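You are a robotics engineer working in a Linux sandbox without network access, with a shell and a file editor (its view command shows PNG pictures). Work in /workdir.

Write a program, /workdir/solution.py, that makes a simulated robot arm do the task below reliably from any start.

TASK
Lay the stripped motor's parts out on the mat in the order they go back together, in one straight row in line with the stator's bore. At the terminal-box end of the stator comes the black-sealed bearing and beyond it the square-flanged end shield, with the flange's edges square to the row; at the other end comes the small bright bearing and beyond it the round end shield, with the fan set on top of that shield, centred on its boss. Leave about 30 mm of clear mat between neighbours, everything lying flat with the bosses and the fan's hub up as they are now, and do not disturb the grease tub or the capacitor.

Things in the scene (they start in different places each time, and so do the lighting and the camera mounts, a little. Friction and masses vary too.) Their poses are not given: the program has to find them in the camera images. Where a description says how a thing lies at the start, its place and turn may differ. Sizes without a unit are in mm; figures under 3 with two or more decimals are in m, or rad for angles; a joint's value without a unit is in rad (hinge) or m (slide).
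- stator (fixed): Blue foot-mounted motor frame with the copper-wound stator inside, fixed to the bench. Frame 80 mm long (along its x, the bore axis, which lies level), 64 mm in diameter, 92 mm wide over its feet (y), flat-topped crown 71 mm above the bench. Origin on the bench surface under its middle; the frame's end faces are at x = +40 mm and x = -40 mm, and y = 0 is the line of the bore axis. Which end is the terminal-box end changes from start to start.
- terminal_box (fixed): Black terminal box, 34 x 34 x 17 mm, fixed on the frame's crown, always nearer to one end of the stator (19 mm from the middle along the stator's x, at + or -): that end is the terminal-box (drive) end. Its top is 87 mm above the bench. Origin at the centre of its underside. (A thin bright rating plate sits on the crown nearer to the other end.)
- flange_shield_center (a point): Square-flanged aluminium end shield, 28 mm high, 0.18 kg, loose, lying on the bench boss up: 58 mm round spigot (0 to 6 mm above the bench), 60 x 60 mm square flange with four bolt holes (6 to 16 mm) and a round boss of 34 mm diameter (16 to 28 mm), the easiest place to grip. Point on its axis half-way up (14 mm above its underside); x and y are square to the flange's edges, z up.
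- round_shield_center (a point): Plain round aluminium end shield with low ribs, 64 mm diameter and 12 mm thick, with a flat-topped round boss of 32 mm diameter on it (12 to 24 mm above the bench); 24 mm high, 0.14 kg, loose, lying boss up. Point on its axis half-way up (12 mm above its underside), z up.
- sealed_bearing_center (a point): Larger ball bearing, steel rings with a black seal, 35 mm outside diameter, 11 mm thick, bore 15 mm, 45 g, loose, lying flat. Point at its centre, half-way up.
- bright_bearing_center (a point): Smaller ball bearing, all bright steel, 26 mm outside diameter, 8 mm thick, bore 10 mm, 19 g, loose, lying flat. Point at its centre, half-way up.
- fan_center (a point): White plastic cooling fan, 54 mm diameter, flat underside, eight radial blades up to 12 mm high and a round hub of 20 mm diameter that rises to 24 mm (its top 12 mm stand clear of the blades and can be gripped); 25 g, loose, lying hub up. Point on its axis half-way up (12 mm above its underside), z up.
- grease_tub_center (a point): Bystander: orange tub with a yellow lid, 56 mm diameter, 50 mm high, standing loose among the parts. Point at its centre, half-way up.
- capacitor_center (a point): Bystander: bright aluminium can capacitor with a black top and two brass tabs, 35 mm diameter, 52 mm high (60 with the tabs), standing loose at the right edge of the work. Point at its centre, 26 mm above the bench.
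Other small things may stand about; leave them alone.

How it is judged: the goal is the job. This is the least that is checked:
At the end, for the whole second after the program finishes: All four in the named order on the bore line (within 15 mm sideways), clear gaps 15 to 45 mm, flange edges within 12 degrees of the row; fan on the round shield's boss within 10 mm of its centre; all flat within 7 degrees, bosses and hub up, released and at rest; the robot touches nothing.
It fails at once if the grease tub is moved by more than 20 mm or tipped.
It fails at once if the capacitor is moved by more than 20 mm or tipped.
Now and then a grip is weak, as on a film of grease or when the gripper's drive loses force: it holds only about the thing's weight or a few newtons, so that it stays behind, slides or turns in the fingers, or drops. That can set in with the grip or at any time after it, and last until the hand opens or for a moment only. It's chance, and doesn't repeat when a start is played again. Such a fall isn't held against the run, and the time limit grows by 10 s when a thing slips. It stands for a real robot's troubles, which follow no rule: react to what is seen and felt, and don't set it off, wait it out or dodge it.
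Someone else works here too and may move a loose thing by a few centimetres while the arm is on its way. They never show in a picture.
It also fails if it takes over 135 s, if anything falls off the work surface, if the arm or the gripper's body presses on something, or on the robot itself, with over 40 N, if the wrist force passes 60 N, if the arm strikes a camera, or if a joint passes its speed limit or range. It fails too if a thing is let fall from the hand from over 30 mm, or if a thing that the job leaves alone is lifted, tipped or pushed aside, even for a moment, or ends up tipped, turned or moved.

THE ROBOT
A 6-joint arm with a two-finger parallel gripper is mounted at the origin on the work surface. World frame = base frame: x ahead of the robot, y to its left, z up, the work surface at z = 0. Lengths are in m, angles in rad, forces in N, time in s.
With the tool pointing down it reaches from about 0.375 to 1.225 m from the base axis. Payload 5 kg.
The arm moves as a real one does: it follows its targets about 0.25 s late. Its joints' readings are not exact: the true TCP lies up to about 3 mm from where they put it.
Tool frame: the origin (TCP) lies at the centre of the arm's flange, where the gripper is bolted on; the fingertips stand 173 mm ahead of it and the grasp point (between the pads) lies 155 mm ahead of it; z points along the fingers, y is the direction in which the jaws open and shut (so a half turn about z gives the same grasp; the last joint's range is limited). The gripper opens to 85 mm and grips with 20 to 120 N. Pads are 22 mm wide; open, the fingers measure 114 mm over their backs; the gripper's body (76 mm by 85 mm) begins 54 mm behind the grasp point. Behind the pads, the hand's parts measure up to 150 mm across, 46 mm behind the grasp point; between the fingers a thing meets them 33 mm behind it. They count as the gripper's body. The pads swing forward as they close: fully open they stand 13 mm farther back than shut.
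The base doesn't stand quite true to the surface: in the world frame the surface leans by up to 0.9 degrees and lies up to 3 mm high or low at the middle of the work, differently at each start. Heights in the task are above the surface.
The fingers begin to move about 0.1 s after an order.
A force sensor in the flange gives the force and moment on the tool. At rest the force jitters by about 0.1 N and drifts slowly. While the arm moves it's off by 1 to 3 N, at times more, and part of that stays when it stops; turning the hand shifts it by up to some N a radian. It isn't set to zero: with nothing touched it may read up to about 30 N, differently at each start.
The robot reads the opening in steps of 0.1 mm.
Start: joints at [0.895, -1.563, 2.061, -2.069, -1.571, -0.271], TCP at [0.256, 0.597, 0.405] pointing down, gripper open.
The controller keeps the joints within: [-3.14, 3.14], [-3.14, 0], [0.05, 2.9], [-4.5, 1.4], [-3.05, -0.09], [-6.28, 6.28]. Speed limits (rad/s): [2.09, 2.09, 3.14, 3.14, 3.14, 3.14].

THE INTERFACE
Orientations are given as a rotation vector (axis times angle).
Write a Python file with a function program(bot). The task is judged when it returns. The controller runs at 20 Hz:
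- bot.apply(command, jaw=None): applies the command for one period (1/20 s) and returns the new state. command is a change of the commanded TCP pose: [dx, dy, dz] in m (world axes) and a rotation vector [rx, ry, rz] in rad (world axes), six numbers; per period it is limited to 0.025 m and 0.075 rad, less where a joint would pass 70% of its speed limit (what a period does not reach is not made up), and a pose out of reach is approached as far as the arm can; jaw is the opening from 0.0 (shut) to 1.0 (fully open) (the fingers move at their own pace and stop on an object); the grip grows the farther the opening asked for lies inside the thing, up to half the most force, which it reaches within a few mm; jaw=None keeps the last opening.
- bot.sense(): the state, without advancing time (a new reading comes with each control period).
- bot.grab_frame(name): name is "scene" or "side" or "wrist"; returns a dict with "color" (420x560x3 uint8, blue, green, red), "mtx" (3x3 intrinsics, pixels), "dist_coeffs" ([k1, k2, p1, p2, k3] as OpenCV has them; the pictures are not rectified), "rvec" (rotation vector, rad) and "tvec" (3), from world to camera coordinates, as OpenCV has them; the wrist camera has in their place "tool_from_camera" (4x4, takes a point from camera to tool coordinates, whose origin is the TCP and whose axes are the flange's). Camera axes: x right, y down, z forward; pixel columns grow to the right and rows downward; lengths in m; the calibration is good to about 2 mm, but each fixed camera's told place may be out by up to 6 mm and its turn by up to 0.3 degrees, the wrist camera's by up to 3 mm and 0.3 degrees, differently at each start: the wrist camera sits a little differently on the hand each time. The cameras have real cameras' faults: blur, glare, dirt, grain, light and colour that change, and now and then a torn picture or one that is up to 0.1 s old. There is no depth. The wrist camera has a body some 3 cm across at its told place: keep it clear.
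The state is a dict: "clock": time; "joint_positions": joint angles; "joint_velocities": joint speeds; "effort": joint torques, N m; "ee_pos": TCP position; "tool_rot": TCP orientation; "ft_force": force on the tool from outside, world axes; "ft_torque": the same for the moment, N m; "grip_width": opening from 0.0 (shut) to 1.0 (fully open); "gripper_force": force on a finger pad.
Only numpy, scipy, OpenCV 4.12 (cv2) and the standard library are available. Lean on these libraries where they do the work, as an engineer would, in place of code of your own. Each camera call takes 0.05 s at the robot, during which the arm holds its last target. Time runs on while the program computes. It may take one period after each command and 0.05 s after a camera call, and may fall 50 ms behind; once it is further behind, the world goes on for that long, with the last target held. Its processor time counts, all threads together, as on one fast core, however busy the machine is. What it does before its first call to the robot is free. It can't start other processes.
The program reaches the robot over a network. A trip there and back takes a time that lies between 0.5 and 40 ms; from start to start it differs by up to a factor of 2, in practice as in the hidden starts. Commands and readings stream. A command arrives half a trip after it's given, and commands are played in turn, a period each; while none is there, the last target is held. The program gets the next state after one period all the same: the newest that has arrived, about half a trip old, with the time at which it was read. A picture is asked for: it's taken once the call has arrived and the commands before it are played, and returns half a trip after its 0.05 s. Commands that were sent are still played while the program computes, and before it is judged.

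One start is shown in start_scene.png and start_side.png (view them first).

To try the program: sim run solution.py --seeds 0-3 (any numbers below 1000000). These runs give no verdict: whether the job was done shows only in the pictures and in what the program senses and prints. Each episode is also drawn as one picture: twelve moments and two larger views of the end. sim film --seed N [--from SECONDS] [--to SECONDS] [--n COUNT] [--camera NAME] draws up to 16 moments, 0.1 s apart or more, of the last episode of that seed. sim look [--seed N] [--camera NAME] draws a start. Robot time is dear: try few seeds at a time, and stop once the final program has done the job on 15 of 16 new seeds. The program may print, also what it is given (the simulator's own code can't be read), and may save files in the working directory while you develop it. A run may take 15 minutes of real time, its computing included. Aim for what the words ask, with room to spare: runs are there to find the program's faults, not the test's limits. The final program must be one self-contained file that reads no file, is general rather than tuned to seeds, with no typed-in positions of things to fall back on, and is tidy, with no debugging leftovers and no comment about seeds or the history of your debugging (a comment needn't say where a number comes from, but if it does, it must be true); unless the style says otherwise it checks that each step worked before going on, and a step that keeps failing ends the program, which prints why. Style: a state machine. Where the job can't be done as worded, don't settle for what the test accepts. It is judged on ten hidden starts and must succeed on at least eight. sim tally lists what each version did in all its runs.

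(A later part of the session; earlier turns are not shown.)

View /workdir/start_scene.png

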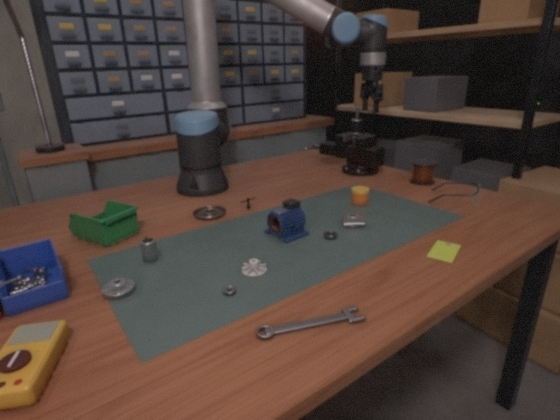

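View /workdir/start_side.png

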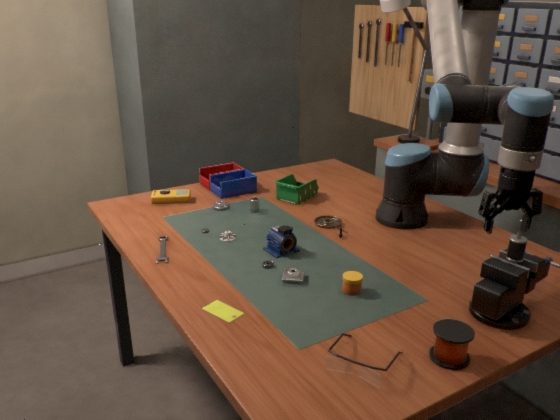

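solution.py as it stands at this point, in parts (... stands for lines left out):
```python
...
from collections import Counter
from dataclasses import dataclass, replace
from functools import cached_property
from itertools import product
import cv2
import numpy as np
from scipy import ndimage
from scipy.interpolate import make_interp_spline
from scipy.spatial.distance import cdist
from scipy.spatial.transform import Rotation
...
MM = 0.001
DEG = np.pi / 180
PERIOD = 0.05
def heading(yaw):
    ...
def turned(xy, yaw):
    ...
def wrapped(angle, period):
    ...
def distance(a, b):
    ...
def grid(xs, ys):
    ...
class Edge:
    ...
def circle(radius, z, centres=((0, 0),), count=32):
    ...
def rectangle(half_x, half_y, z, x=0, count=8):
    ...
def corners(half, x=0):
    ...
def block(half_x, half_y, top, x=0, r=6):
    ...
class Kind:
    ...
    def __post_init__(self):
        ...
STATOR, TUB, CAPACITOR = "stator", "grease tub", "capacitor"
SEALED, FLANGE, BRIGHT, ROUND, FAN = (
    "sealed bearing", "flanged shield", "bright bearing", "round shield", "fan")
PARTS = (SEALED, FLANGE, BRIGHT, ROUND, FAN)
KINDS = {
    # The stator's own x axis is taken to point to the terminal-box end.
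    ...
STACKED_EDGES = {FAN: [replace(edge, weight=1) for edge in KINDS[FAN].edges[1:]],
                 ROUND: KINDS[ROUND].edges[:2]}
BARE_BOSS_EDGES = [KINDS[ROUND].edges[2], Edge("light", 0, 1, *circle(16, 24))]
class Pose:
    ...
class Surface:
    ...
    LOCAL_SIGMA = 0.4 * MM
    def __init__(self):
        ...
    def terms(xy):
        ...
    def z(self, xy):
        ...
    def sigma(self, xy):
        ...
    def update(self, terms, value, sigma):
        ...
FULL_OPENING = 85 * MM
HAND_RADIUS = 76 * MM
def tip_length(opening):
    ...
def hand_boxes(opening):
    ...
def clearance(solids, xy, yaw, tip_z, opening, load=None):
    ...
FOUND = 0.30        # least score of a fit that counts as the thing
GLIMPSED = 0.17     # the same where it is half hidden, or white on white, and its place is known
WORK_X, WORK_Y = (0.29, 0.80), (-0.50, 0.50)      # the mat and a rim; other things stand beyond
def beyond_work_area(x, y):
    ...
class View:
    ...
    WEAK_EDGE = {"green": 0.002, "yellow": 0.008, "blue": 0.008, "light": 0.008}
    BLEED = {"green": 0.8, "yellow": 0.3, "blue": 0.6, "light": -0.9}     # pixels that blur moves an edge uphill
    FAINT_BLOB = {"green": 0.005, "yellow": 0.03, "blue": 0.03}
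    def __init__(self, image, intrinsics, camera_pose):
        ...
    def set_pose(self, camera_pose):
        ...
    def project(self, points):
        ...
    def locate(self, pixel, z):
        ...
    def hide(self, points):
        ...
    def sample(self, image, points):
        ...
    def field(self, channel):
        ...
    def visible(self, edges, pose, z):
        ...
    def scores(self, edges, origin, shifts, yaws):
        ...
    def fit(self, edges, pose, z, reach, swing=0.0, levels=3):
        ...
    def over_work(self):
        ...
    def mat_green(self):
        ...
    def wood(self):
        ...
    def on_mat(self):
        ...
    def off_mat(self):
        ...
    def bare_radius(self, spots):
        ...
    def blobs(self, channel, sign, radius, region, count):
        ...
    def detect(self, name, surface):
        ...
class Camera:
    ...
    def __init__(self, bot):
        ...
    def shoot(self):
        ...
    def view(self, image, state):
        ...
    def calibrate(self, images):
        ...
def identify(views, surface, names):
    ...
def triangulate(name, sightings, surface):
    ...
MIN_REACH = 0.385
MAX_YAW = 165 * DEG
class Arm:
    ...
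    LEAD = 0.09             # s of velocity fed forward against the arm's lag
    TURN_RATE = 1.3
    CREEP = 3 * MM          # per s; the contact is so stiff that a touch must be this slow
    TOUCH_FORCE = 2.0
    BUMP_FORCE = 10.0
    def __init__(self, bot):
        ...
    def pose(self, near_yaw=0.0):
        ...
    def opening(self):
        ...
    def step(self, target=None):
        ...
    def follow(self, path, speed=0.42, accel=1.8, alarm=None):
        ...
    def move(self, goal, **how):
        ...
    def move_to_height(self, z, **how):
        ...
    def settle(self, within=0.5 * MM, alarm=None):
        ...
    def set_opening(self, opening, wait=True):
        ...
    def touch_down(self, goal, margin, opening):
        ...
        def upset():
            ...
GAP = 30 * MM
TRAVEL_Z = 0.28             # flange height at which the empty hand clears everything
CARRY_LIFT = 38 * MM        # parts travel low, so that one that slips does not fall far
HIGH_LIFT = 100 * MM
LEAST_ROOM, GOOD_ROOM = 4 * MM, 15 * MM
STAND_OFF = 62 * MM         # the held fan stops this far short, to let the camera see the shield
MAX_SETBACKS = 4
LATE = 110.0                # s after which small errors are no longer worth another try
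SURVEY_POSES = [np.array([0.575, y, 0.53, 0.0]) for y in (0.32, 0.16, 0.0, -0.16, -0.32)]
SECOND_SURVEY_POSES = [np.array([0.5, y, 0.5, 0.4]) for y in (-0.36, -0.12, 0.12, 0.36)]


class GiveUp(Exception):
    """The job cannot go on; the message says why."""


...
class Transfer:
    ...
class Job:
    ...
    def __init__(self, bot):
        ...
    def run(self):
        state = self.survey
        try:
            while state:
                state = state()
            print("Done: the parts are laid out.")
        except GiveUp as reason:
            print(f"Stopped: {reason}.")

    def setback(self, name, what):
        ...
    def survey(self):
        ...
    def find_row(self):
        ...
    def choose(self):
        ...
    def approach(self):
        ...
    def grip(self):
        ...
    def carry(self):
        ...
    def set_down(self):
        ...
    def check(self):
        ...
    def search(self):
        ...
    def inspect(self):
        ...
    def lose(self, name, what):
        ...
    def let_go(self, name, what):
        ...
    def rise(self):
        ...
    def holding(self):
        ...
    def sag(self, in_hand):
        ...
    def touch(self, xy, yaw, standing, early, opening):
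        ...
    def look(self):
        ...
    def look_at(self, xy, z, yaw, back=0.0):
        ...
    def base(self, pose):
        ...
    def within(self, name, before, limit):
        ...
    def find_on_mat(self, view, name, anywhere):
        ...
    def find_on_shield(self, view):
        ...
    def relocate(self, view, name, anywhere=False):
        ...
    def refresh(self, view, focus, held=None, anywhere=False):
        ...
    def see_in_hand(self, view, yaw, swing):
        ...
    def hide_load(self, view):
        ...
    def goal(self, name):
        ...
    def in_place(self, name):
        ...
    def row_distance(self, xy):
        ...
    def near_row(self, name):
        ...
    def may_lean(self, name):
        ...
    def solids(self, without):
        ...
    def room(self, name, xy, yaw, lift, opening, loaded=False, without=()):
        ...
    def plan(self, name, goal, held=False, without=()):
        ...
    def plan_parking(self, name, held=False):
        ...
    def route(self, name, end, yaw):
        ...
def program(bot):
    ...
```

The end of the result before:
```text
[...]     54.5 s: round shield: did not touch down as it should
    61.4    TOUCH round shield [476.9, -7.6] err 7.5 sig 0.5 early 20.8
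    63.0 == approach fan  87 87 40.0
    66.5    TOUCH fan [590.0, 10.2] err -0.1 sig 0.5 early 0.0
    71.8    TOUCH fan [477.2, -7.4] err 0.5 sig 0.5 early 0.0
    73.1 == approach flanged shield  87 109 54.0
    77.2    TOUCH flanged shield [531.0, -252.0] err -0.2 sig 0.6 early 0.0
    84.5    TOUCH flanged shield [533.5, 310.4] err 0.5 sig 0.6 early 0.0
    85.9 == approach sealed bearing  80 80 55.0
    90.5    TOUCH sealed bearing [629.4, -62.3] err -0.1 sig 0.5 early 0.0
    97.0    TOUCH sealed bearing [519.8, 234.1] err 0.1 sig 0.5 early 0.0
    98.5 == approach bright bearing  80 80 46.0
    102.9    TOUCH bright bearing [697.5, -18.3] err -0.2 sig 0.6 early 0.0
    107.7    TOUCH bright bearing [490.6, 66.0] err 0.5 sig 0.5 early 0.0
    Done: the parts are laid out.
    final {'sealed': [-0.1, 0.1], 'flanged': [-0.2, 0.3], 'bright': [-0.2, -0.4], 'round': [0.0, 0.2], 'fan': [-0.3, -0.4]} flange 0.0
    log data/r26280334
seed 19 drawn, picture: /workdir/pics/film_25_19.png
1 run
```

```bash
cd /workdir; python3 - <<'E'
s=open('solution.py').read()
def rep(a,b):
    global s
    assert s.count(a)==1,(s.count(a),a)
    s=s.replace(a,b)
rep("SECOND_SURVEY_POSES = [np.array([0.5, y, 0.5, 0.4]) for y in (-0.36, -0.12, 0.12, 0.36)]","SECOND_SURVEY_POSES = [np.array([x, y, 0.5, 0.4]) for x, y in zip((0.52, 0.63) * 3, np.linspace(-0.38, 0.38, 6))]")
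rep('''            print("Done: the parts are laid out.")
''','''            worst = max(distance(self.poses[name].xy, self.goal(name).xy) for name in PARTS)
            print(f"Done: every part is seen within {worst / MM:.1f} mm of its place.")
''')
open('solution.py','w').write(s)
E
awk 'length>120{print FILENAME": "FNR}' solution.py; wc -l solution.py; sed -n 195,520p solution.py
```

```bash
cd /workdir; sed -n '520,$p' solution.py
```

```text
1110 solution.py

def hand_boxes(opening):
    """Boxes that enclose the hand: half sizes along tool x and y, and height above the fingertips."""
    half, tip = opening / 2, tip_length(opening)
    return [(12 * MM, half + 10 * MM, 0.0),
            (14 * MM, half + 16 * MM, 12 * MM),
            (20 * MM, half + 26 * MM, 32 * MM),
            (20 * MM, HAND_RADIUS, tip - 118 * MM),
            (38 * MM, 43 * MM, tip - 101 * MM)]


def clearance(solids, xy, yaw, tip_z, opening, load=None):
    """Sideways room between the hand and `solids` for each of the hand's poses xy (n, 2), yaw (n).

    `tip_z` is the fingertips' height above the mat; `load` is the radius and the
    underside's height of a held part.
    """
    yaw = np.atleast_1d(yaw)[:, None]
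    dx, dy = np.moveaxis(solids[None, :, :2] - np.reshape(xy, (-1, 1, 2)), -1, 0)
    along = np.abs(dx * np.cos(yaw) + dy * np.sin(yaw))
    across = np.abs(dy * np.cos(yaw) - dx * np.sin(yaw))
    shapes = [(hx, hy, 0.0, tip_z + up) for hx, hy, up in hand_boxes(opening)]
    if load:
        shapes.append((0.0, 0.0, *load))
    room = np.full(len(along), np.inf)
    for hx, hy, radius, bottom in shapes:
        tall = solids[:, 3] + 3 * MM > bottom
        gaps = np.hypot(np.maximum(along[:, tall] - hx, 0), np.maximum(across[:, tall] - hy, 0))
        room = np.minimum(room, (gaps - solids[tall, 2] - radius).min(1, initial=np.inf))
    return room


# -------------------------------------------------------------------- vision

FOUND = 0.30        # least score of a fit that counts as the thing
GLIMPSED = 0.17     # the same where it is half hidden, or white on white, and its place is known
WORK_X, WORK_Y = (0.29, 0.80), (-0.50, 0.50)      # the mat and a rim; other things stand beyond


def beyond_work_area(x, y):
    """How far a point lies outside the work area; negative inside."""
    return np.maximum(np.maximum(WORK_X[0] - x, x - WORK_X[1]), np.maximum(WORK_Y[0] - y, y - WORK_Y[1]))


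class View:
    """An undistorted wrist picture with its pose, as edge fields that models are fitted to."""
    WEAK_EDGE = {"green": 0.002, "yellow": 0.008, "blue": 0.008, "light": 0.008}
    BLEED = {"green": 0.8, "yellow": 0.3, "blue": 0.6, "light": -0.9}     # pixels that blur moves an edge uphill
    FAINT_BLOB = {"green": 0.005, "yellow": 0.03, "blue": 0.03}

    def __init__(self, image, intrinsics, camera_pose):
        self.image = image
        self.intrinsics = intrinsics
        self.free = np.ones(image.shape[:2], np.uint8)
        self.fields = {}
        self.set_pose(camera_pose)
        # Logarithms of colour ratios do not change with shadows or exposure.
        blue, green, red = cv2.split(cv2.log(cv2.GaussianBlur(np.float32(image), (0, 0), 0.7) + 12))
        self.channels = {"green": cv2.GaussianBlur(green - red, (0, 0), 0.9),
                         "yellow": 2 * green - red - blue, "blue": blue - red, "light": (blue + green + red) / 3}

    def set_pose(self, camera_pose):
        self.eye = camera_pose[:3, 3]
        self.projection = self.intrinsics @ np.linalg.inv(camera_pose)[:3]

    def project(self, points):
        h = points @ self.projection[:, :3].T + self.projection[:, 3]
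        return h[..., :2] / h[..., 2:]

    def locate(self, pixel, z):
        """The point at height z that is seen at a pixel."""
        ray = np.linalg.solve(self.projection[:, :3], [*pixel, 1.0])
        return (self.eye + ray * (z - self.eye[2]) / ray[2])[:2]

    def hide(self, points):
        """Leave out of all fits what the convex hull of the points covers."""
        cv2.fillConvexPoly(self.free, cv2.convexHull(np.int32(self.project(points))), 0)
        self.fields.clear()

    def sample(self, image, points):
        return cv2.remap(image, np.float32(self.project(points))[None], None, cv2.INTER_NEAREST)[0]

    def field(self, channel):
        """The channel's gradient, scaled to length 1 on the crest of a strong edge and to 0 where hidden."""
        if channel not in self.fields:
            gx, gy = (cv2.Sobel(self.channels[channel], -1, *d, scale=1 / 8) for d in ((1, 0), (0, 1)))
            scale = self.free / (cv2.dilate(cv2.magnitude(gx, gy), None) + self.WEAK_EDGE[channel])
            if channel == "green":      # the parts are less green than the mat but greener than the wood
                scale[self.wood] *= -1
            self.fields[channel] = (gx * scale, gy * scale)
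        return self.fields[channel]

    def visible(self, edges, pose, z):
        """The share of a thing's outline that is in the picture and not hidden."""
        outline = edges[0].points
        points = np.column_stack([turned(outline[:, :2], pose.yaw) + pose.xy, outline[:, 2] + z])
        return float(self.sample(self.free, points).mean())

    def scores(self, edges, origin, shifts, yaws):
        """How well the edges match (at most 1) at each of the places origin + shifts and each yaw."""
        turns = Rotation.from_euler("z", yaws[:, None]).as_matrix().transpose(0, 2, 1)
        moved = np.float32(shifts @ self.projection[:, :2].T)
        total, seen = np.zeros((len(shifts), len(yaws))), np.zeros(len(yaws))
        for edge in edges:
            points = edge.points @ turns + origin
            tangent = self.project(points + edge.tangents @ turns[:, :2] * MM) - self.project(points)
            normal = np.float32(turned(tangent, np.pi / 2) / np.linalg.norm(tangent, axis=-1, keepdims=True))
            h = np.float32(points @ self.projection[:, :3].T + self.projection[:, 3])
            h[..., :2] += self.BLEED[edge.channel] * edge.sign * normal * h[..., 2:]
            seen += edge.weight * self.sample(self.free, points.reshape(-1, 3)).reshape(len(yaws), -1).mean(1)
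            for j in range(len(yaws)):
                u, v, w = (moved[:, k, None] + h[j, :, k] for k in range(3))
                u, v = u / w, v / w
                gx, gy = (cv2.remap(g, u, v, cv2.INTER_LINEAR) for g in self.field(edge.channel))
                rise = gx * normal[j, :, 0] + gy * normal[j, :, 1]
                match = rise * rise * (rise * edge.sign if edge.sign else np.abs(rise))
                total[:, j] += edge.weight / len(edge.points) * match.sum(1)
        return total / np.maximum(seen, 0.6 * sum(edge.weight for edge in edges))

    def fit(self, edges, pose, z, reach, swing=0.0, levels=3):
        """The best pose within `reach` and a turn of +-`swing` of `pose`, its underside at height z."""
        step = 1.8 * (self.eye[2] - z - edges[0].points[0, 2]) / self.intrinsics[0, 0]
        turn = step / (22 * MM)
        for _ in range(levels):
            offsets = np.arange(-np.ceil(reach / step), np.ceil(reach / step) + 1) * step
            shifts = grid(offsets, offsets)
            yaws = pose.yaw + np.arange(-np.ceil(swing / turn), np.ceil(swing / turn) + 1) * turn
            table = self.scores(edges, (*pose.xy, z), shifts, yaws)
            i, j = np.unravel_index(table.argmax(), table.shape)
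            pose = replace(pose, xy=pose.xy + shifts[i], yaw=yaws[j], score=float(table[i, j]))
            reach, swing = 0.6 * step, 0.6 * turn * (swing > 0)
            step, turn = step / 3, turn / 3
        return pose

    @cached_property
    def over_work(self):
        """Mask of the usable pixels that show the work area."""
        rows, cols = np.indices(self.free.shape, np.float32)
        to_ground = np.linalg.inv(self.projection[:, [0, 1, 3]])
        x, y = cv2.split(cv2.perspectiveTransform(cv2.merge([cols, rows]), to_ground))
        return (beyond_work_area(x, y) < 0) & (self.free > 0)

    @cached_property
    def mat_green(self):
        return np.percentile(self.channels["green"][self.free > 0][::11], 75)

    @cached_property
    def wood(self):
        """Mask of the bare wood around the mat, a little enlarged."""
        reddish = np.uint8(self.channels["green"] < self.mat_green - 0.29)
        return cv2.dilate(cv2.erode(reddish, None, iterations=2), None, iterations=6) > 0

    @cached_property
    def on_mat(self):
        return self.over_work & ~self.wood

    @cached_property
    def off_mat(self):
        greenish = np.uint8(self.channels["green"] > self.mat_green - 0.07)
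        return self.over_work & (cv2.dilate(cv2.erode(greenish, None, iterations=3), None, iterations=7) == 0)

    def bare_radius(self, spots):
        """How far the mat is seen to be bare around each of the spots (n, 2)."""
        green = self.channels["green"]
        plain = np.abs(green - cv2.blur(green, (15, 15))) < 0.04
        pixels = cv2.distanceTransform(np.uint8(np.pad((plain & self.on_mat)[1:-1, 1:-1], 1)), cv2.DIST_L2, 3)
        return self.sample(pixels, np.c_[spots, np.zeros(len(spots))]) * self.eye[2] / self.intrinsics[0, 0]

    def blobs(self, channel, sign, radius, region, count):
        """Pixels at the centres of the strongest patches of about that radius in a region."""
        shrink = 2
        small = sign * self.channels[channel][::shrink, ::shrink]
        mask = np.float32(region[::shrink, ::shrink])
        sigma = 0.65 * radius * self.intrinsics[0, 0] / self.eye[2] / shrink
        inner, outer = (cv2.GaussianBlur(small * mask, (0, 0), s)
                        / (cv2.GaussianBlur(mask, (0, 0), s) + 1e-6) for s in (sigma, 1.6 * sigma))
        strength = (inner - outer) * mask
        peaks = np.argwhere((strength == ndimage.maximum_filter(strength, 9))
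                            & (strength > self.FAINT_BLOB[channel]))
        return [shrink * peak[::-1] for peak in sorted(peaks, key=lambda p: -strength[tuple(p)])[:count]]

    def detect(self, name, surface):
        """All poses in the picture that could be the named thing lying on the bench."""
        kind = KINDS[name]
        z, reach = kind.outline_z, 8 * MM
        size = np.linalg.norm(kind.edges[0].points[:, :2], axis=1).mean()
        if name == STATOR:
            pixels, z, reach = self.blobs("blue", +1, 60 * MM, self.on_mat, 1), 45 * MM, 24 * MM
        elif name == TUB:
            pixels = self.blobs("yellow", +1, size, self.over_work, 3)
        else:
            pixels = self.blobs("green", -1, size, self.on_mat, 9) + self.blobs("green", +1, size, self.off_mat, 3)
        poses = []
        for pixel in pixels:
            xy = self.locate(pixel, z)
            edges = kind.edges[::3] if kind.period else kind.edges
            pose = self.fit(edges, Pose(xy), surface.z(xy), reach, kind.period / 2, levels=1)
            if pose.score > 0.4 * FOUND:
                poses.append(self.fit(kind.edges, pose, surface.z(xy), MM, min(kind.period, DEG)))
        return poses


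class Camera:
    """The wrist camera."""

    def __init__(self, bot):
        self.bot = bot
        frame = bot.grab_frame("wrist")
        self.intrinsics = np.array(frame["mtx"])
        self.mount = np.array(frame["tool_from_camera"])
        self.maps = cv2.initUndistortRectifyMap(self.intrinsics, np.array(frame["dist_coeffs"]), None,
                                                self.intrinsics, frame["color"].shape[1::-1], cv2.CV_32FC1)

    def shoot(self):
        """The median of three pictures, which is rid of tears, and the robot's state."""
        a, b = (self.bot.grab_frame("wrist")["color"] for _ in range(2))
        state = self.bot.sense()
        c = self.bot.grab_frame("wrist")["color"]
        median = np.maximum(np.minimum(a, b), np.minimum(np.maximum(a, b), c))
        return cv2.remap(median, *self.maps, cv2.INTER_LINEAR, borderMode=cv2.BORDER_REPLICATE), state

    def view(self, image, state):
        """The picture as a View, with the hand masked out."""
        tool = np.eye(4)
        tool[:3, :3] = Rotation.from_rotvec(state["tool_rot"]).as_matrix()
        tool[:3, 3] = state["ee_pos"]
        view = View(image, self.intrinsics, tool @ self.mount)
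        opening = state["grip_width"] * FULL_OPENING
        half, tip = opening / 2 / MM, tip_length(opening) / MM
        boxes = [((-40, 23), (-45, 45), (60, 88))]
        for side in (-1, 1):
            boxes += [((-12, 12.5), (side * (half - 1), side * (half + 9)), (tip - 40, tip + 1)),
                      ((-14, 14), (side * (half + 5), side * (half + 16)), (tip - 45, tip - 12)),
                      ((-20, 21), (side * (half - 7), side * (half + 20)), (80, tip - 40)),
                      ((-14, 15), (side * half, side * 78), (80, 114))]
        for box in boxes:
            view.hide(np.array(list(product(*box))) * MM @ tool[:3, :3].T + tool[:3, 3])
        return view

    def calibrate(self, images):
        """Correct the camera's place on the hand from where the open fingertips appear."""
        flip = np.diag([1.0, -1.0, -1.0, 1.0])      # to a tool frame with z up, like the world's
        view = View(np.median(images, axis=0), self.intrinsics, flip @ self.mount)
        front = [(9.4, side * y, 0, 0, 1) for side in (-1, 1) for y in np.linspace(43.5, 48.5, 6)]
        inner = [(x, side * 42.5, 0, side, 0) for side in (-1, 1) for x in np.linspace(-9, 7.5, 10)]
        points, tangents = np.hsplit(np.array(front + inner), [3])
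        tips = [Edge("light", +1, 1, points * MM, tangents)]
        fits = {dz: view.fit(tips, Pose(np.zeros(2)), dz - tip_length(FULL_OPENING), 6 * MM)
                for dz in np.arange(-5, 5.1, 0.5) * MM}
        dz = max(fits, key=lambda k: fits[k].score)
        if fits[dz].score > FOUND:
            self.mount[:3, 3] -= flip[:3, :3] @ [*fits[dz].xy, dz]
        return fits[dz].score > FOUND


def identify(views, surface, names):
    """Assign the named things to places, best agreement over all views first.

    Returns, for each thing that was found, its sightings as (view, pose).
    """
    candidates = []
    for name in names:
        kind = KINDS[name]
        sightings = [(view, pose) for view in views for pose in view.detect(name, surface)]
        for _, seed in sightings:
            near = {}
            for view, pose in sorted(sightings, key=lambda s: s[1].score):
                same_way = not kind.period or abs(wrapped(pose.yaw - seed.yaw, kind.period)) < 15 * DEG
                if same_way and distance(pose.xy, seed.xy) < 9 * MM:
                    near[view] = pose
            missed = sum(view not in near and view.visible(kind.edges, seed, surface.z(seed.xy)) > 0.9
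                         for view in views)
            scores = [pose.score for pose in near.values()]
            if max(scores) > (GLIMPSED if name == TUB else FOUND):
                quality = sum(scores) / (len(scores) + 0.5 * missed + 0.25)
                candidates.append((quality, name, seed, list(near.items())))
    found, taken = {}, []
    for _, name, seed, sightings in sorted(candidates, key=lambda c: -c[0]):
        size = 45 * MM if name == STATOR else 0.7 * KINDS[name].radius
        if name not in found and all(distance(seed.xy, xy) > size + other for xy, other in taken):
            found[name] = sightings
            taken.append((seed.xy, size))
    return found


def triangulate(name, sightings, surface):
    """The point on the mat under a thing seen from several places, and the error of its height."""
    rows, values = [], []
    for view, pose in sightings:
        base = surface.z(pose.xy)
        lean = (pose.xy - view.eye[:2]) / (view.eye[2] - base - KINDS[name].outline_z)
        weight = pose.score / (0.4 * MM)
        rows.append(weight * np.c_[np.eye(2), lean])
        values.append(weight * (pose.xy + lean * base))
    rows, values = np.vstack([*rows, [0, 0, 1 / 0.02]]), np.hstack([*values, 0])
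    return np.linalg.lstsq(rows, values, rcond=None)[0], np.sqrt(np.linalg.inv(rows.T @ rows)[2, 2])


# ------------------------------------------------------------------- the arm

MIN_REACH = 0.385
MAX_YAW = 165 * DEG


class Arm:
    """Moves the tool, always pointing down; a pose is (x, y, z, yaw) of the flange."""
    LEAD = 0.09             # s of velocity fed forward against the arm's lag
    TURN_RATE = 1.3
    CREEP = 3 * MM          # per s; the contact is so stiff that a touch must be this slow
    TOUCH_FORCE = 2.0
    BUMP_FORCE = 10.0

    def __init__(self, bot):
        self.bot = bot
        self.state = bot.sense()
        self.target = self.pose()
        self.jaw = 1.0

    def pose(self, near_yaw=0.0):
        x_axis = Rotation.from_rotvec(self.state["tool_rot"]).as_matrix()[:, 0]
        yaw = near_yaw + wrapped(np.arctan2(x_axis[1], x_axis[0]) - near_yaw, 2 * np.pi)
        return np.append(self.state["ee_pos"], yaw)

    @property
    def opening(self):
        return self.state["grip_width"] * FULL_OPENING
```

```text
        return self.state["grip_width"] * FULL_OPENING

    def step(self, target=None):
        """One control period."""
        change = np.zeros(4) if target is None else target - self.target
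        change = change / max(1.0, np.linalg.norm(change[:3]) / 0.0249, abs(change[3]) / 0.0749)
        self.state = self.bot.apply([*change[:3], 0.0, 0.0, change[3]], self.jaw)
        self.target = self.target + change

    def follow(self, path, speed=0.42, accel=1.8, alarm=None):
        """Run smoothly along poses (n, 4). Stops and returns False if `alarm()` comes true."""
        legs = np.diff(path, axis=0)
        lengths = np.hypot(np.linalg.norm(legs[:, :3], axis=1), legs[:, 3] * speed / self.TURN_RATE)
        along = np.append(0.0, np.cumsum(lengths + 1e-9))
        steps = int(max(1.5 * along[-1] / speed, np.sqrt(6 * along[-1] / accel), 0.2) / PERIOD) + 1
        t = np.arange(1, steps + 1) / steps
        poses = make_interp_spline(along, path, k=1)(np.append(0.0, t * t * (3 - 2 * t)) * along[-1])
        poses = np.vstack([poses, poses[-1]])
        for pose in poses[1:] + np.diff(poses, axis=0) * self.LEAD / PERIOD:
            self.step(pose)
            if alarm and alarm():
                return False
        return True

    def move(self, goal, **how):
        return self.follow(np.array([self.target, goal]), **how)

    def move_to_height(self, z, **how):
        return self.move([*self.target[:2], z, self.target[3]], **how)

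    def settle(self, within=0.5 * MM, alarm=None):
        """Wait for the arm to arrive, making up what the controller's speed limits have cut off."""
        goal = self.target
        for _ in range(3):
            for _ in range(20):
                error = self.pose(goal[3]) - goal
                if np.linalg.norm(error * (1, 1, 1, 0.2)) < within:
                    return True
                self.step()
                if alarm and alarm():
                    return False
            self.target = self.pose(goal[3])
            self.move(goal)
        raise GiveUp(f"the arm does not reach {np.round(goal, 3)}")

    def set_opening(self, opening, wait=True):
        self.jaw = opening / FULL_OPENING
        widths = []
        while wait and len(widths) < 30 and (len(widths) < 5 or abs(widths[-1] - widths[-3]) > 0.15 * MM):
            self.step()
            widths.append(self.opening)

    def touch_down(self, goal, margin, opening):
        """Go down to `margin` above the pose where contact is due, then creep on until it is felt.

        Returns the flange's height at contact. Returns None if nothing was met, or if on the
        way down there was a bump or the fingers left `opening`, as they do when a part slides.
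        """
        rest = self.state["ft_force"][2]

        def upset():
            return self.state["ft_force"][2] - rest > self.BUMP_FORCE or abs(self.opening - opening) > 0.25 * MM

        if not (self.move(goal + (0, 0, margin, 0), speed=0.15, accel=0.8, alarm=upset)
                and self.settle(0.9 * MM, alarm=upset)):
            self.step(self.pose(goal[3]) + (0, 0, 10 * MM, 0))
            return None
        forces = [self.state["ft_force"][2]]
        while self.target[2] > goal[2] - margin - 5 * MM:
            self.step(self.target - (0, 0, self.CREEP * PERIOD, 0))
            forces.append(self.state["ft_force"][2])
            if forces[-1] - np.median(forces[-12:-1]) > self.TOUCH_FORCE:
                contact = self.state["ee_pos"][2]
                for above in (3 * MM, 0.3 * MM):      # a jerk upward stops the arm sooner
                    self.step(np.array([*goal[:2], contact + above, goal[3]]))
                return contact
        return None


# ------------------------------------------------------------------- the job

GAP = 30 * MM
TRAVEL_Z = 0.28             # flange height at which the empty hand clears everything
CARRY_LIFT = 38 * MM        # parts travel low, so that one that slips does not fall far
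HIGH_LIFT = 100 * MM
LEAST_ROOM, GOOD_ROOM = 4 * MM, 15 * MM
STAND_OFF = 62 * MM         # the held fan stops this far short, to let the camera see the shield
MAX_SETBACKS = 4
LATE = 110.0                # s after which small errors are no longer worth another try
SURVEY_POSES = [np.array([0.575, y, 0.53, 0.0]) for y in (0.32, 0.16, 0.0, -0.16, -0.32)]
SECOND_SURVEY_POSES = [np.array([x, y, 0.5, 0.4]) for x, y in zip((0.52, 0.63) * 3, np.linspace(-0.38, 0.38, 6))]


class GiveUp(Exception):
    """The job cannot go on; the message says why."""


@dataclass
class Transfer:
    """A planned pick and place."""
    name: str
    goal: Pose
    opening: float
    pick_yaw: float
    place_yaw: float
    cost: float
    parking: bool = False


class Job:
    """The state machine. Each state is a method that returns the next one.

    survey -> find_row -> choose -> approach -> grip -> carry -> set_down -> check -> choose ...
    `choose` leads to `inspect` and the end once all is in place; `search` looks for a lost part.
    """

    def __init__(self, bot):
        self.arm = Arm(bot)
        self.camera = Camera(bot)
        self.surface = Surface()
        self.poses = {}
        self.survey_views = []
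        self.transfer = None
        self.hang = 0.0             # from the flange down to the held part's underside
        self.in_hand = None         # the held part's pose in the hand just after gripping
        self.lean = 0.0             # how far off `hang` may be because the part lay askew
        self.lost = None
        self.failed_yaws = {name: [] for name in PARTS}
        self.setbacks = Counter()

    def run(self):
        state = self.survey
        try:
            while state:
                state = state()
            worst = max(distance(self.poses[name].xy, self.goal(name).xy) for name in PARTS)
            print(f"Done: every part is seen within {worst / MM:.1f} mm of its place.")
        except GiveUp as reason:
            print(f"Stopped: {reason}.")

    def setback(self, name, what):
        print(f"{self.arm.state['clock']:.1f} s: {name}: {what}")
        self.setbacks[name, what] += 1
        if self.setbacks[name, what] >= MAX_SETBACKS:
            raise GiveUp(f"{name}: {what}, {MAX_SETBACKS} times")

    # ---- states

    def survey(self):
        """Find every thing, and the mat's plane, from above."""
        shots = []
        for stations in (SURVEY_POSES, SECOND_SURVEY_POSES):
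            for station in stations:
                self.arm.move(station)
                self.arm.settle()
                shots.append(self.camera.shoot())
            if not self.survey_views and not self.camera.calibrate([image for image, _ in shots]):
                print("The fingertips are not clear in the picture; using the camera's told place.")
            self.survey_views = [self.camera.view(*shot) for shot in shots]
            found = identify(self.survey_views, self.surface, KINDS)
            if len(found) == len(KINDS):
                break
        else:
            raise GiveUp("cannot find the " + ", ".join(name for name in KINDS if name not in found))
        points = {name: triangulate(name, found[name], self.surface) for name in found}
        for name, (point, sigma) in points.items():
            self.poses[name] = replace(found[name][-1][1], xy=point[:2])
            if name != TUB:     # its lid has no sharp rim
                self.surface.update(Surface.terms(point), point[2], np.hypot(sigma, 0.7 * MM))
        self.surface.cov += np.diag([2 * MM, 0.004, 0.004]) ** 2        # errors that all the views share
        return self.find_row

    def find_row(self):
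        """Measure the stator from close by: the row is laid out from it."""
        for yaw in (90 * DEG, 0.0, -90 * DEG):
            stator = self.poses[STATOR]
            view = self.look_at(stator.xy, 0.32, yaw, back=45 * MM)
            fitted = view.fit(KINDS[STATOR].edges, stator, self.surface.z(stator.xy), 6 * MM, 4 * DEG, levels=4)
            if fitted.score > FOUND:
                self.poses[STATOR] = fitted
                return self.choose
        raise GiveUp("the stator cannot be measured from close by")

    def choose(self):
        """Pick the next transfer: a part to its place, or else a part out of the way."""
        todo = [name for name in PARTS if not self.in_place(name)]
        if not todo:
            return self.inspect
        if ROUND in todo and self.poses[FAN].lift:
            options = [self.plan_parking(FAN)]
        else:
            due = [name for name in todo if name != FAN or ROUND not in todo]
            options = [self.plan(name, self.goal(name)) for name in due]
            if not any(options):
                blockers = [other for other in todo if any(
                    self.plan(name, self.goal(name), without=[other]) for name in due if name != other)]
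                options = [self.plan_parking(name) for name in blockers or filter(self.near_row, todo)]
        if not any(options):
            raise GiveUp("there is no room to move the " + ", ".join(todo))
        self.transfer = min(filter(None, options), key=lambda transfer: transfer.cost)
        return self.approach

    def approach(self):
        """Bring the open fingers to just above the part and see that it is still there."""
        name, opening, yaw = self.transfer.name, self.transfer.opening, self.transfer.pick_yaw
        before = self.poses[name]
        ground = self.surface.z(before.xy)
        self.rise()
        self.arm.set_opening(opening, wait=False)
        self.arm.move([*before.xy, ground + TRAVEL_Z, yaw])
        self.arm.settle(4 * MM)
        self.arm.move_to_height(ground + before.lift + self.may_lean(name) + 40 * MM + tip_length(opening))
        if not self.refresh(self.look(), name):
            self.failed_yaws[name].append(yaw)
            return self.lose(name, "not seen under the hand")
        pose = self.poses[name]
        room = self.room(name, pose.xy, yaw, pose.lift, opening)[0]
        if distance(pose.xy, before.xy) > 6 * MM or room < LEAST_ROOM / 2:
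            self.setback(name, "it or a neighbour is not where it was")
            return self.choose
        return self.grip

    def grip(self):
        """Feel for the seat beside the part, close just above it, and check the hold."""
        name, opening = self.transfer.name, self.transfer.opening
        kind, pose = KINDS[name], self.poses[name]
        standing = pose.lift + kind.seat + tip_length(opening)
        self.lean = self.may_lean(name)
        contact = self.touch(pose.xy, self.transfer.pick_yaw, standing, self.lean, self.arm.opening)
        if contact is None:
            return self.let_go(name, "the fingers did not come down beside it")
        height = contact + tip_length(kind.grip) - tip_length(opening) + 1 * MM
        self.hang = height - (contact - standing + pose.lift)
        self.arm.move_to_height(height)
        self.arm.settle(0.7 * MM)
        self.arm.set_opening(0.0)
        if not self.holding() or self.arm.state["gripper_force"] < 15:
            return self.let_go(name, "no firm grip")
        self.in_hand = self.see_in_hand(self.look(), pose.yaw - self.transfer.pick_yaw, 6 * DEG)
        return self.carry

    def carry(self):
        """Lift the part and take it to just above its goal, minding the grip all the way."""
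        name, goal, yaw = self.transfer.name, self.transfer.goal, self.transfer.place_yaw
        end = goal.xy - (STAND_OFF * heading(yaw) if goal.lift else 0)
        path = self.route(name, end, yaw)
        gently = dict(speed=0.3, accel=1.0, alarm=lambda: not self.holding())
        low = self.surface.z(end) + self.hang + CARRY_LIFT
        arrived = (self.arm.move(path[0], **gently) and self.arm.settle(4 * MM, gently["alarm"])
                   and self.arm.follow(path, **gently)
                   and (path[-1, 2] - low < MM or self.arm.settle(3 * MM, gently["alarm"])
                        and self.arm.move_to_height(low, **gently))
                   and self.arm.settle(alarm=gently["alarm"]))
        return self.set_down if arrived else self.let_go(name, "slipped from the hand")

    def set_down(self):
        """See how the part sits in the hand and that its place is free, then lower it until it touches."""
        name, parking = self.transfer.name, self.transfer.parking
        view, opening = self.look(), self.arm.opening
        in_hand = self.see_in_hand(view, self.in_hand.yaw, KINDS[name].period / 2)
        if not self.holding():
            return self.let_go(name, "slipped from the hand")
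        self.hide_load(view)
        shield_seen = self.refresh(view, ROUND if self.transfer.goal.lift else None, held=name)
        goal = self.transfer.goal if parking else self.goal(name)
        base_ready = not goal.lift or (shield_seen and self.in_place(ROUND))
        transfer = self.plan(name, goal, held=True) if base_ready else None
        if not transfer:
            self.setback(name, "its place is not ready")
            self.transfer = self.plan_parking(name, held=True)
            if not self.transfer:
                raise GiveUp(f"there is no room to put the {name} down")
            return self.carry

        sag = self.sag(in_hand)
        yaw = transfer.place_yaw
        xy = goal.xy - turned((self.in_hand if sag else in_hand).xy, yaw)
        if distance(xy, self.arm.target[:2]) > 6 * MM or abs(yaw - self.arm.target[3]) > 5 * DEG:
            if sag:
                self.arm.move_to_height(self.arm.target[2] + sag)
            self.arm.move([*xy, self.arm.target[2], yaw], speed=0.3, accel=1.0)
            self.arm.settle(3 * MM)
        contact = self.touch(xy, yaw, goal.lift + self.hang, sag, opening)
        if not self.holding():
            return self.let_go(name, "slipped from the hand")
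        if contact is None:
            self.setback(name, "did not touch down as it should")
            return self.carry
        self.poses[name] = replace(goal, yaw=yaw + in_hand.yaw)
        self.arm.set_opening(KINDS[name].grip + 12 * MM)
        return self.check

    def check(self):
        """Back off and see where the part has come to lie."""
        name = self.transfer.name
        self.rise()
        if not self.refresh(self.look(), name):
            return self.lose(name, "not seen where it was put")
        if self.transfer.parking:
            self.setback(name, "put aside")
        elif not self.in_place(name):
            self.setback(name, "lies off its place")
        return self.choose

    def search(self):
        """Look for the lost part: around where it was last seen, then over the whole mat."""
        name = self.lost
        self.arm.set_opening(FULL_OPENING, wait=False)
        last, yaw = self.poses[name].xy, self.arm.target[3]
        other_yaw = yaw - np.copysign(np.pi / 2, yaw)
        stations = [(last, 0.38, yaw, 25 * MM), (last, 0.42, other_yaw, 60 * MM),
                    *((pose[:2], pose[2], pose[3]) for pose in SURVEY_POSES)]
< truncated lines 313-314 >
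...ame, anywhere=True):
                return self.choose
        raise GiveUp(f"the {name} cannot be found lying the right way up")

    def inspect(self):
        """Look over the whole row, and closely at anything doubtful; what has shifted goes back on the list."""
        view = self.look_at(self.poses[STATOR].xy, 0.45, 0.0, back=40 * MM)
        for name in PARTS:
            before = self.poses[name]
            if self.relocate(view, name) and self.within(name, before, 3.5 * MM):
                self.poses[name] = before
            elif not self.refresh(self.look_at(self.poses[name].xy, 0.32, 0.0, back=55 * MM), name):
                return self.lose(name, "not seen in the row")
        if all(self.in_place(name) for name in PARTS):
            return None
        self.setback("row", "something has been shifted")
        return self.choose

    # ---- ways out of a failed step

    def lose(self, name, what):
        self.setback(name, what)
        self.lost = name
        return self.search

    def let_go(self, name, what):
        """Open and back off after a failed grip."""
        here = self.arm.pose(self.arm.target[3])
        self.poses[name] = replace(self.poses[name], xy=here[:2], lift=0.0)
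        self.arm.move([*here[:2], max(here[2], self.arm.target[2]), here[3]])
        self.arm.set_opening(KINDS[name].grip + 12 * MM)
        self.rise()
        return self.lose(name, what)

    # ---- moving and feeling

    def rise(self):
        height = self.surface.z(self.arm.target) + TRAVEL_Z
        if self.arm.target[2] < height - 10 * MM:
            self.arm.move_to_height(height)

    def holding(self):
        """Whether the opening fits the part; a firm squeeze reads some 3 mm less than its size."""
        return -7 * MM < self.arm.opening - KINDS[self.transfer.name].grip < 3 * MM

    def sag(self, in_hand):
        """How much lower the held part may hang because it has slid or tipped since it was gripped."""
        most = 8 * MM + 0.4 * KINDS[self.transfer.name].radius
        if not in_hand.score or in_hand.score < 0.65 * self.in_hand.score:
            return most
        shift = distance(in_hand.xy, self.in_hand.xy)
        return max(self.lean, min(3 * shift, most) if shift > 1 * MM else 0.0)

    def touch(self, xy, yaw, standing, early, opening):
        """Touch down where the flange will stand `standing` above the mat, or up to `early` more."""
        due, sigma = self.surface.z(xy) + standing, self.surface.sigma(xy)
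        contact = self.arm.touch_down(np.array([*xy, due, yaw]), 3 * sigma + 0.8 * MM + early, opening)
        if contact is not None and not early and abs(contact - due) < 4 * sigma:
            self.surface.update(Surface.terms(xy), contact - standing, 0.6 * MM)
        return contact

    # ---- looking

    def look(self):
        self.arm.settle()
        return self.camera.view(*self.camera.shoot())

    def look_at(self, xy, z, yaw, back=0.0):
        """Look from height z, the flange standing `back` short of xy so that the camera is more nearly over it."""
        station = xy - back * heading(yaw)
        station *= max(1.0, MIN_REACH / np.linalg.norm(station))
        self.rise()
        self.arm.move([*station, z, yaw])
        return self.look()

    def base(self, pose):
        return self.surface.z(pose.xy) + pose.lift

    def within(self, name, before, limit):
        """Whether a part has shifted by less than `limit` since `before`, and turned no more than that at its rim."""
        pose = self.poses[name]
        return max(distance(pose.xy, before.xy), abs(pose.yaw - before.yaw) * KINDS[name].radius) < limit

    def find_on_mat(self, view, name, anywhere):
        """The part's pose where it was or else near by, or None."""
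        kind, before = KINDS[name], self.poses[name]
        options = []
        if not before.lift:
            edges = STACKED_EDGES[name] if name == ROUND and self.poses[FAN].lift else kind.edges
            options.append(view.fit(edges, before, self.base(before), 5 * MM, min(kind.period, 5 * DEG)))
        if not options or options[0].score < 1.4 * FOUND:
            others = [(pose.xy, 0.8 * KINDS[other].radius) for other, pose in self.poses.items()
                      if other != name and not pose.lift]
            options += [pose for pose in view.detect(name, self.surface)
                        if (anywhere or distance(pose.xy, before.xy) < 90 * MM)
                        and all(distance(pose.xy, xy) > radius for xy, radius in others)]
        return max((pose for pose in options if pose.score > FOUND), key=lambda pose: pose.score, default=None)

    def find_on_shield(self, view):
        """The fan's pose on the round shield, or None if the picture fits a bare boss better."""
        shield, on_top = self.poses[ROUND], self.goal(FAN)
        if view.visible(STACKED_EDGES[FAN], on_top, self.base(on_top)) < 0.7:
            return None
        fan = view.fit(STACKED_EDGES[FAN], on_top, self.base(on_top), 13 * MM)
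        boss = view.fit(BARE_BOSS_EDGES, shield, self.base(shield), 2 * MM)
        return fan if fan.score > max(GLIMPSED, boss.score) else None

    def relocate(self, view, name, anywhere=False):
        """Bring a part's pose up to date. Returns whether it was seen."""
        pose = self.find_on_shield(view) if self.poses[name].lift else None
        pose = pose or self.find_on_mat(view, name, anywhere)
        if not pose and name == FAN and anywhere:
            pose = self.find_on_shield(view)
        if pose:
            self.poses[name] = pose
        return pose is not None

    def refresh(self, view, focus, held=None, anywhere=False):
        """Measure the part in focus anew and note any other that has been moved. Returns whether it was seen."""
        seen = focus is not None and self.relocate(view, focus, anywhere)
        for name in PARTS:
            before = self.poses[name]
            if name not in (focus, held) and view.visible(KINDS[name].edges, before, self.base(before)) > 0.9:
                if self.relocate(view, name) and self.within(name, before, 7 * MM):
                    self.poses[name] = before
        return seen

    def see_in_hand(self, view, yaw, swing):
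        """The held part's pose in the hand, given its expected yaw there; updates its pose in the world too."""
        name = self.transfer.name
        here = self.arm.pose(self.arm.target[3])
        pose = Pose(here[:2], here[3] + yaw)
        fitted = view.fit(KINDS[name].edges, pose, here[2] - self.hang, 6 * MM, min(KINDS[name].period, swing))
        pose = self.poses[name] = fitted if fitted.score > GLIMPSED else pose
        return replace(pose, xy=turned(pose.xy - here[:2], -here[3]), yaw=pose.yaw - here[3])

    def hide_load(self, view):
        x, y, z = self.arm.state["ee_pos"]
        rings = [circle(r / MM + 2, height / MM)[0] for _, _, r, top in KINDS[self.transfer.name].solid
                 for height in (0.0, top)]
        view.hide(np.vstack(rings) + (x, y, z - self.hang))

    # ---- planning

    def goal(self, name):
        """Where a part belongs."""
        if name == FAN:
            return Pose(self.poses[ROUND].xy, lift=KINDS[ROUND].height)
        stator = self.poses[STATOR]
        for side, row in ((+1, ((SEALED, 35 * MM), (FLANGE, 60 * MM))), (-1, ((BRIGHT, 26 * MM), (ROUND, 64 * MM)))):
            edge = 40 * MM
            for part, size in row:
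                edge += GAP + size
                if part == name:
                    return Pose(stator.xy + side * (edge - size / 2) * heading(stator.yaw), stator.yaw)

    def in_place(self, name):
        pose, goal, period = self.poses[name], self.goal(name), KINDS[name].period
        slack = 1.5 if self.arm.state["clock"] > LATE else 1.0
        return (pose.lift == goal.lift and distance(pose.xy, goal.xy) < 4.5 * MM * slack
                and (not period or abs(wrapped(pose.yaw - goal.yaw, period)) < 5 * DEG * slack))

    def row_distance(self, xy):
        """Distance from the stretch of the bore line that the row takes up."""
        local = turned(xy - self.poses[STATOR].xy, -self.poses[STATOR].yaw)
        half_length = distance(self.goal(FLANGE).xy, self.poses[STATOR].xy)
        return np.hypot(np.maximum(np.abs(local[..., 0]) - half_length, 0), local[..., 1])

    def near_row(self, name):
        return self.row_distance(self.poses[name].xy) < KINDS[name].radius + 60 * MM

    def may_lean(self, name):
        """How much higher than usual a part may lie because it overlaps another."""
        pose = self.poses[name]
        others = [other for other in PARTS if other != name and not self.poses[other].lift]
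        gap = min(distance(pose.xy, self.poses[other].xy) - KINDS[other].radius for other in others)
        return 16 * MM if gap < KINDS[name].radius - MM and not pose.lift else 0.0

    def solids(self, without):
        """All things but the named ones, as upright cylinders (x, y, radius, top)."""
        return np.vstack([np.c_[turned(KINDS[name].solid[:, :2], pose.yaw) + pose.xy,
                                KINDS[name].solid[:, 2:] + (0, pose.lift)]
                          for name, pose in self.poses.items() if name not in without])

    def room(self, name, xy, yaw, lift, opening, loaded=False, without=()):
        """Room around the hand at the named part, whose underside is `lift` above the mat."""
        kind = KINDS[name]
        xy = np.broadcast_to(xy, (np.size(yaw), 2))
        solids = self.solids([name, *without])
        near = np.all((solids[:, :2] > xy.min(0) - 0.14) & (solids[:, :2] < xy.max(0) + 0.14), axis=1)
        room = clearance(solids[near], xy, yaw, lift + kind.seat, opening, (kind.radius, lift) if loaded else None)
        return np.where(np.linalg.norm(xy, axis=1) > MIN_REACH - 20 * MM, room, -np.inf)

    def plan(self, name, goal, held=False, without=()):
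        """The transfer with the best yaws of the hand, or None if there is no room for one."""
        kind, pose, now = KINDS[name], self.poses[name], self.arm.target
        if kind.period:
            turns = wrapped(goal.yaw - pose.yaw, kind.period) + np.array([-1, 0, 1]) * kind.period
        else:
            turns = np.arange(-90, 91, 15) * DEG
        step = 7.5 * DEG
        starts = [now[3]] if held else np.arange(-MAX_YAW, MAX_YAW, step) + self.poses[STATOR].yaw % step
        pick, turn, spare = np.array(list(product(starts, turns, (20 * MM, 12 * MM)))).T
        place = pick + turn

        room = self.room(name, goal.xy, place, goal.lift, kind.grip + 12 * MM, True,
                         [*without, ROUND] if goal.lift else without)
        over_part = False
        if goal.lift and not held:
            waiting = goal.xy - STAND_OFF * heading(place).T
            room = np.minimum(room, self.room(name, waiting, place, CARRY_LIFT, kind.grip, True, without))
            over_part = self.room(name, waiting, place, 0.0, kind.grip, True, [ROUND]) < 0
        if not held:
            for width in np.unique(spare):
                these = spare == width
                room[these] = np.minimum(room[these], self.room(name, pose.xy, pick[these], pose.lift,
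                                                                kind.grip + width, without=without))
        knuckles = [pose.xy + HAND_RADIUS * heading(pick + side).T for side in (-np.pi / 2, np.pi / 2)]
        overhang = np.max([beyond_work_area(*points.T) for points in knuckles], axis=0)
        cost = (np.abs(pick - now[3]) + 1.3 * np.abs(turn) + 0.1 * np.abs(place) + 3 * distance(pose.xy, now[:2])
                + 1.5 * (spare < 15 * MM) + 2.0 * over_part
                + 200 * np.maximum(GOOD_ROOM - room, 0) + 200 * np.maximum(overhang + GOOD_ROOM, 0)
                + sum(3.0 * (np.abs(pick - yaw) < 50 * DEG) for yaw in self.failed_yaws[name]))
        cost[(room < (LEAST_ROOM / 2 if held else LEAST_ROOM)) | (np.abs(place) > MAX_YAW + 15 * DEG)] = np.inf
        best = cost.argmin()
        if np.isinf(cost[best]):
            return None
        return Transfer(name, goal, kind.grip + spare[best], pick[best], place[best], cost[best])

    def plan_parking(self, name, held=False):
        """A transfer to the handiest patch of bare mat that is clear of the row, or None."""
        pose, radius = self.poses[name], KINDS[name].radius
        spots = grid(np.arange(*WORK_X, 10 * MM), np.arange(*WORK_Y, 10 * MM))
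        solids = self.solids([name])
        spots = spots[(self.row_distance(spots) > radius + 65 * MM)
                      & (np.linalg.norm(spots, axis=1) > MIN_REACH + 20 * MM)]
        spots = spots[(cdist(spots, solids[:, :2]) - solids[:, 2]).min(1) > radius + 30 * MM]
        spots = spots[np.max([view.bare_radius(spots) for view in self.survey_views], axis=0) > radius]
        detour = cdist(spots, [pose.xy, self.goal(name).xy]).sum(1)
        for spot in spots[np.argsort(detour)[:40:4]]:
            transfer = self.plan(name, Pose(spot, pose.yaw), held)
            if transfer:
                return replace(transfer, parking=True)
        return None

    def route(self, name, end, yaw):
        """Poses (n, 4) that take the held part to `end`: low around the tall things, or else over them."""
        start, kind = self.arm.target, KINDS[name]
        t = np.linspace(0, 1, 25)[:, None]
        yaws = start[3] + (yaw - start[3]) * t[:, 0]
        straight = start[:2] + (end - start[:2]) * t
        bends = [(0, 0)] + [size * heading(a) for size in (0.1, 0.25) for a in np.arange(8) * np.pi / 4]
        curves = np.array([straight + 3 * t * (1 - t) * ((1 - t) * a + t * b) for a, b in product(bends, bends)])
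        reach = np.linalg.norm(curves, axis=2)
        outward = beyond_work_area(curves[..., 0], curves[..., 1])
        curves = curves[(reach.min(1) >= min(MIN_REACH, *reach[0, [0, -1]]))
                        & (outward.max(1) <= max(-HAND_RADIUS, *outward[0, [0, -1]]))]

        # Passing over another part is allowed but counts as a detour.
        parts = self.solids([name, STATOR, TUB, CAPACITOR])
        over = (np.linalg.norm(curves[:, 1:, None] - parts[:, :2], axis=3) < parts[:, 2] + kind.radius).any(2)
        cost = (np.linalg.norm(np.diff(curves, axis=1), axis=2) * (1 + 2 * over)).sum(1)

        best, lift, best_room = straight, HIGH_LIFT, LEAST_ROOM
        for curve in curves[np.argsort(cost)]:
            # Near its ends a route cannot have more room than the ends have.
            room = self.room(name, curve, yaws, CARRY_LIFT, kind.grip, loaded=True)
            excused = (cdist(curve, curve[[0, -1]]) < 50 * MM) & (room[:, None] > room[[0, -1]] - MM)
            least = room[~excused.any(1)].min(initial=np.inf)
            if least > best_room:
                best, lift, best_room = curve, CARRY_LIFT, least
            if least > GOOD_ROOM:
                break
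        return np.c_[best, [self.surface.z(xy) + self.hang + lift for xy in best], yaws]


def program(bot):
    Job(bot).run()
```

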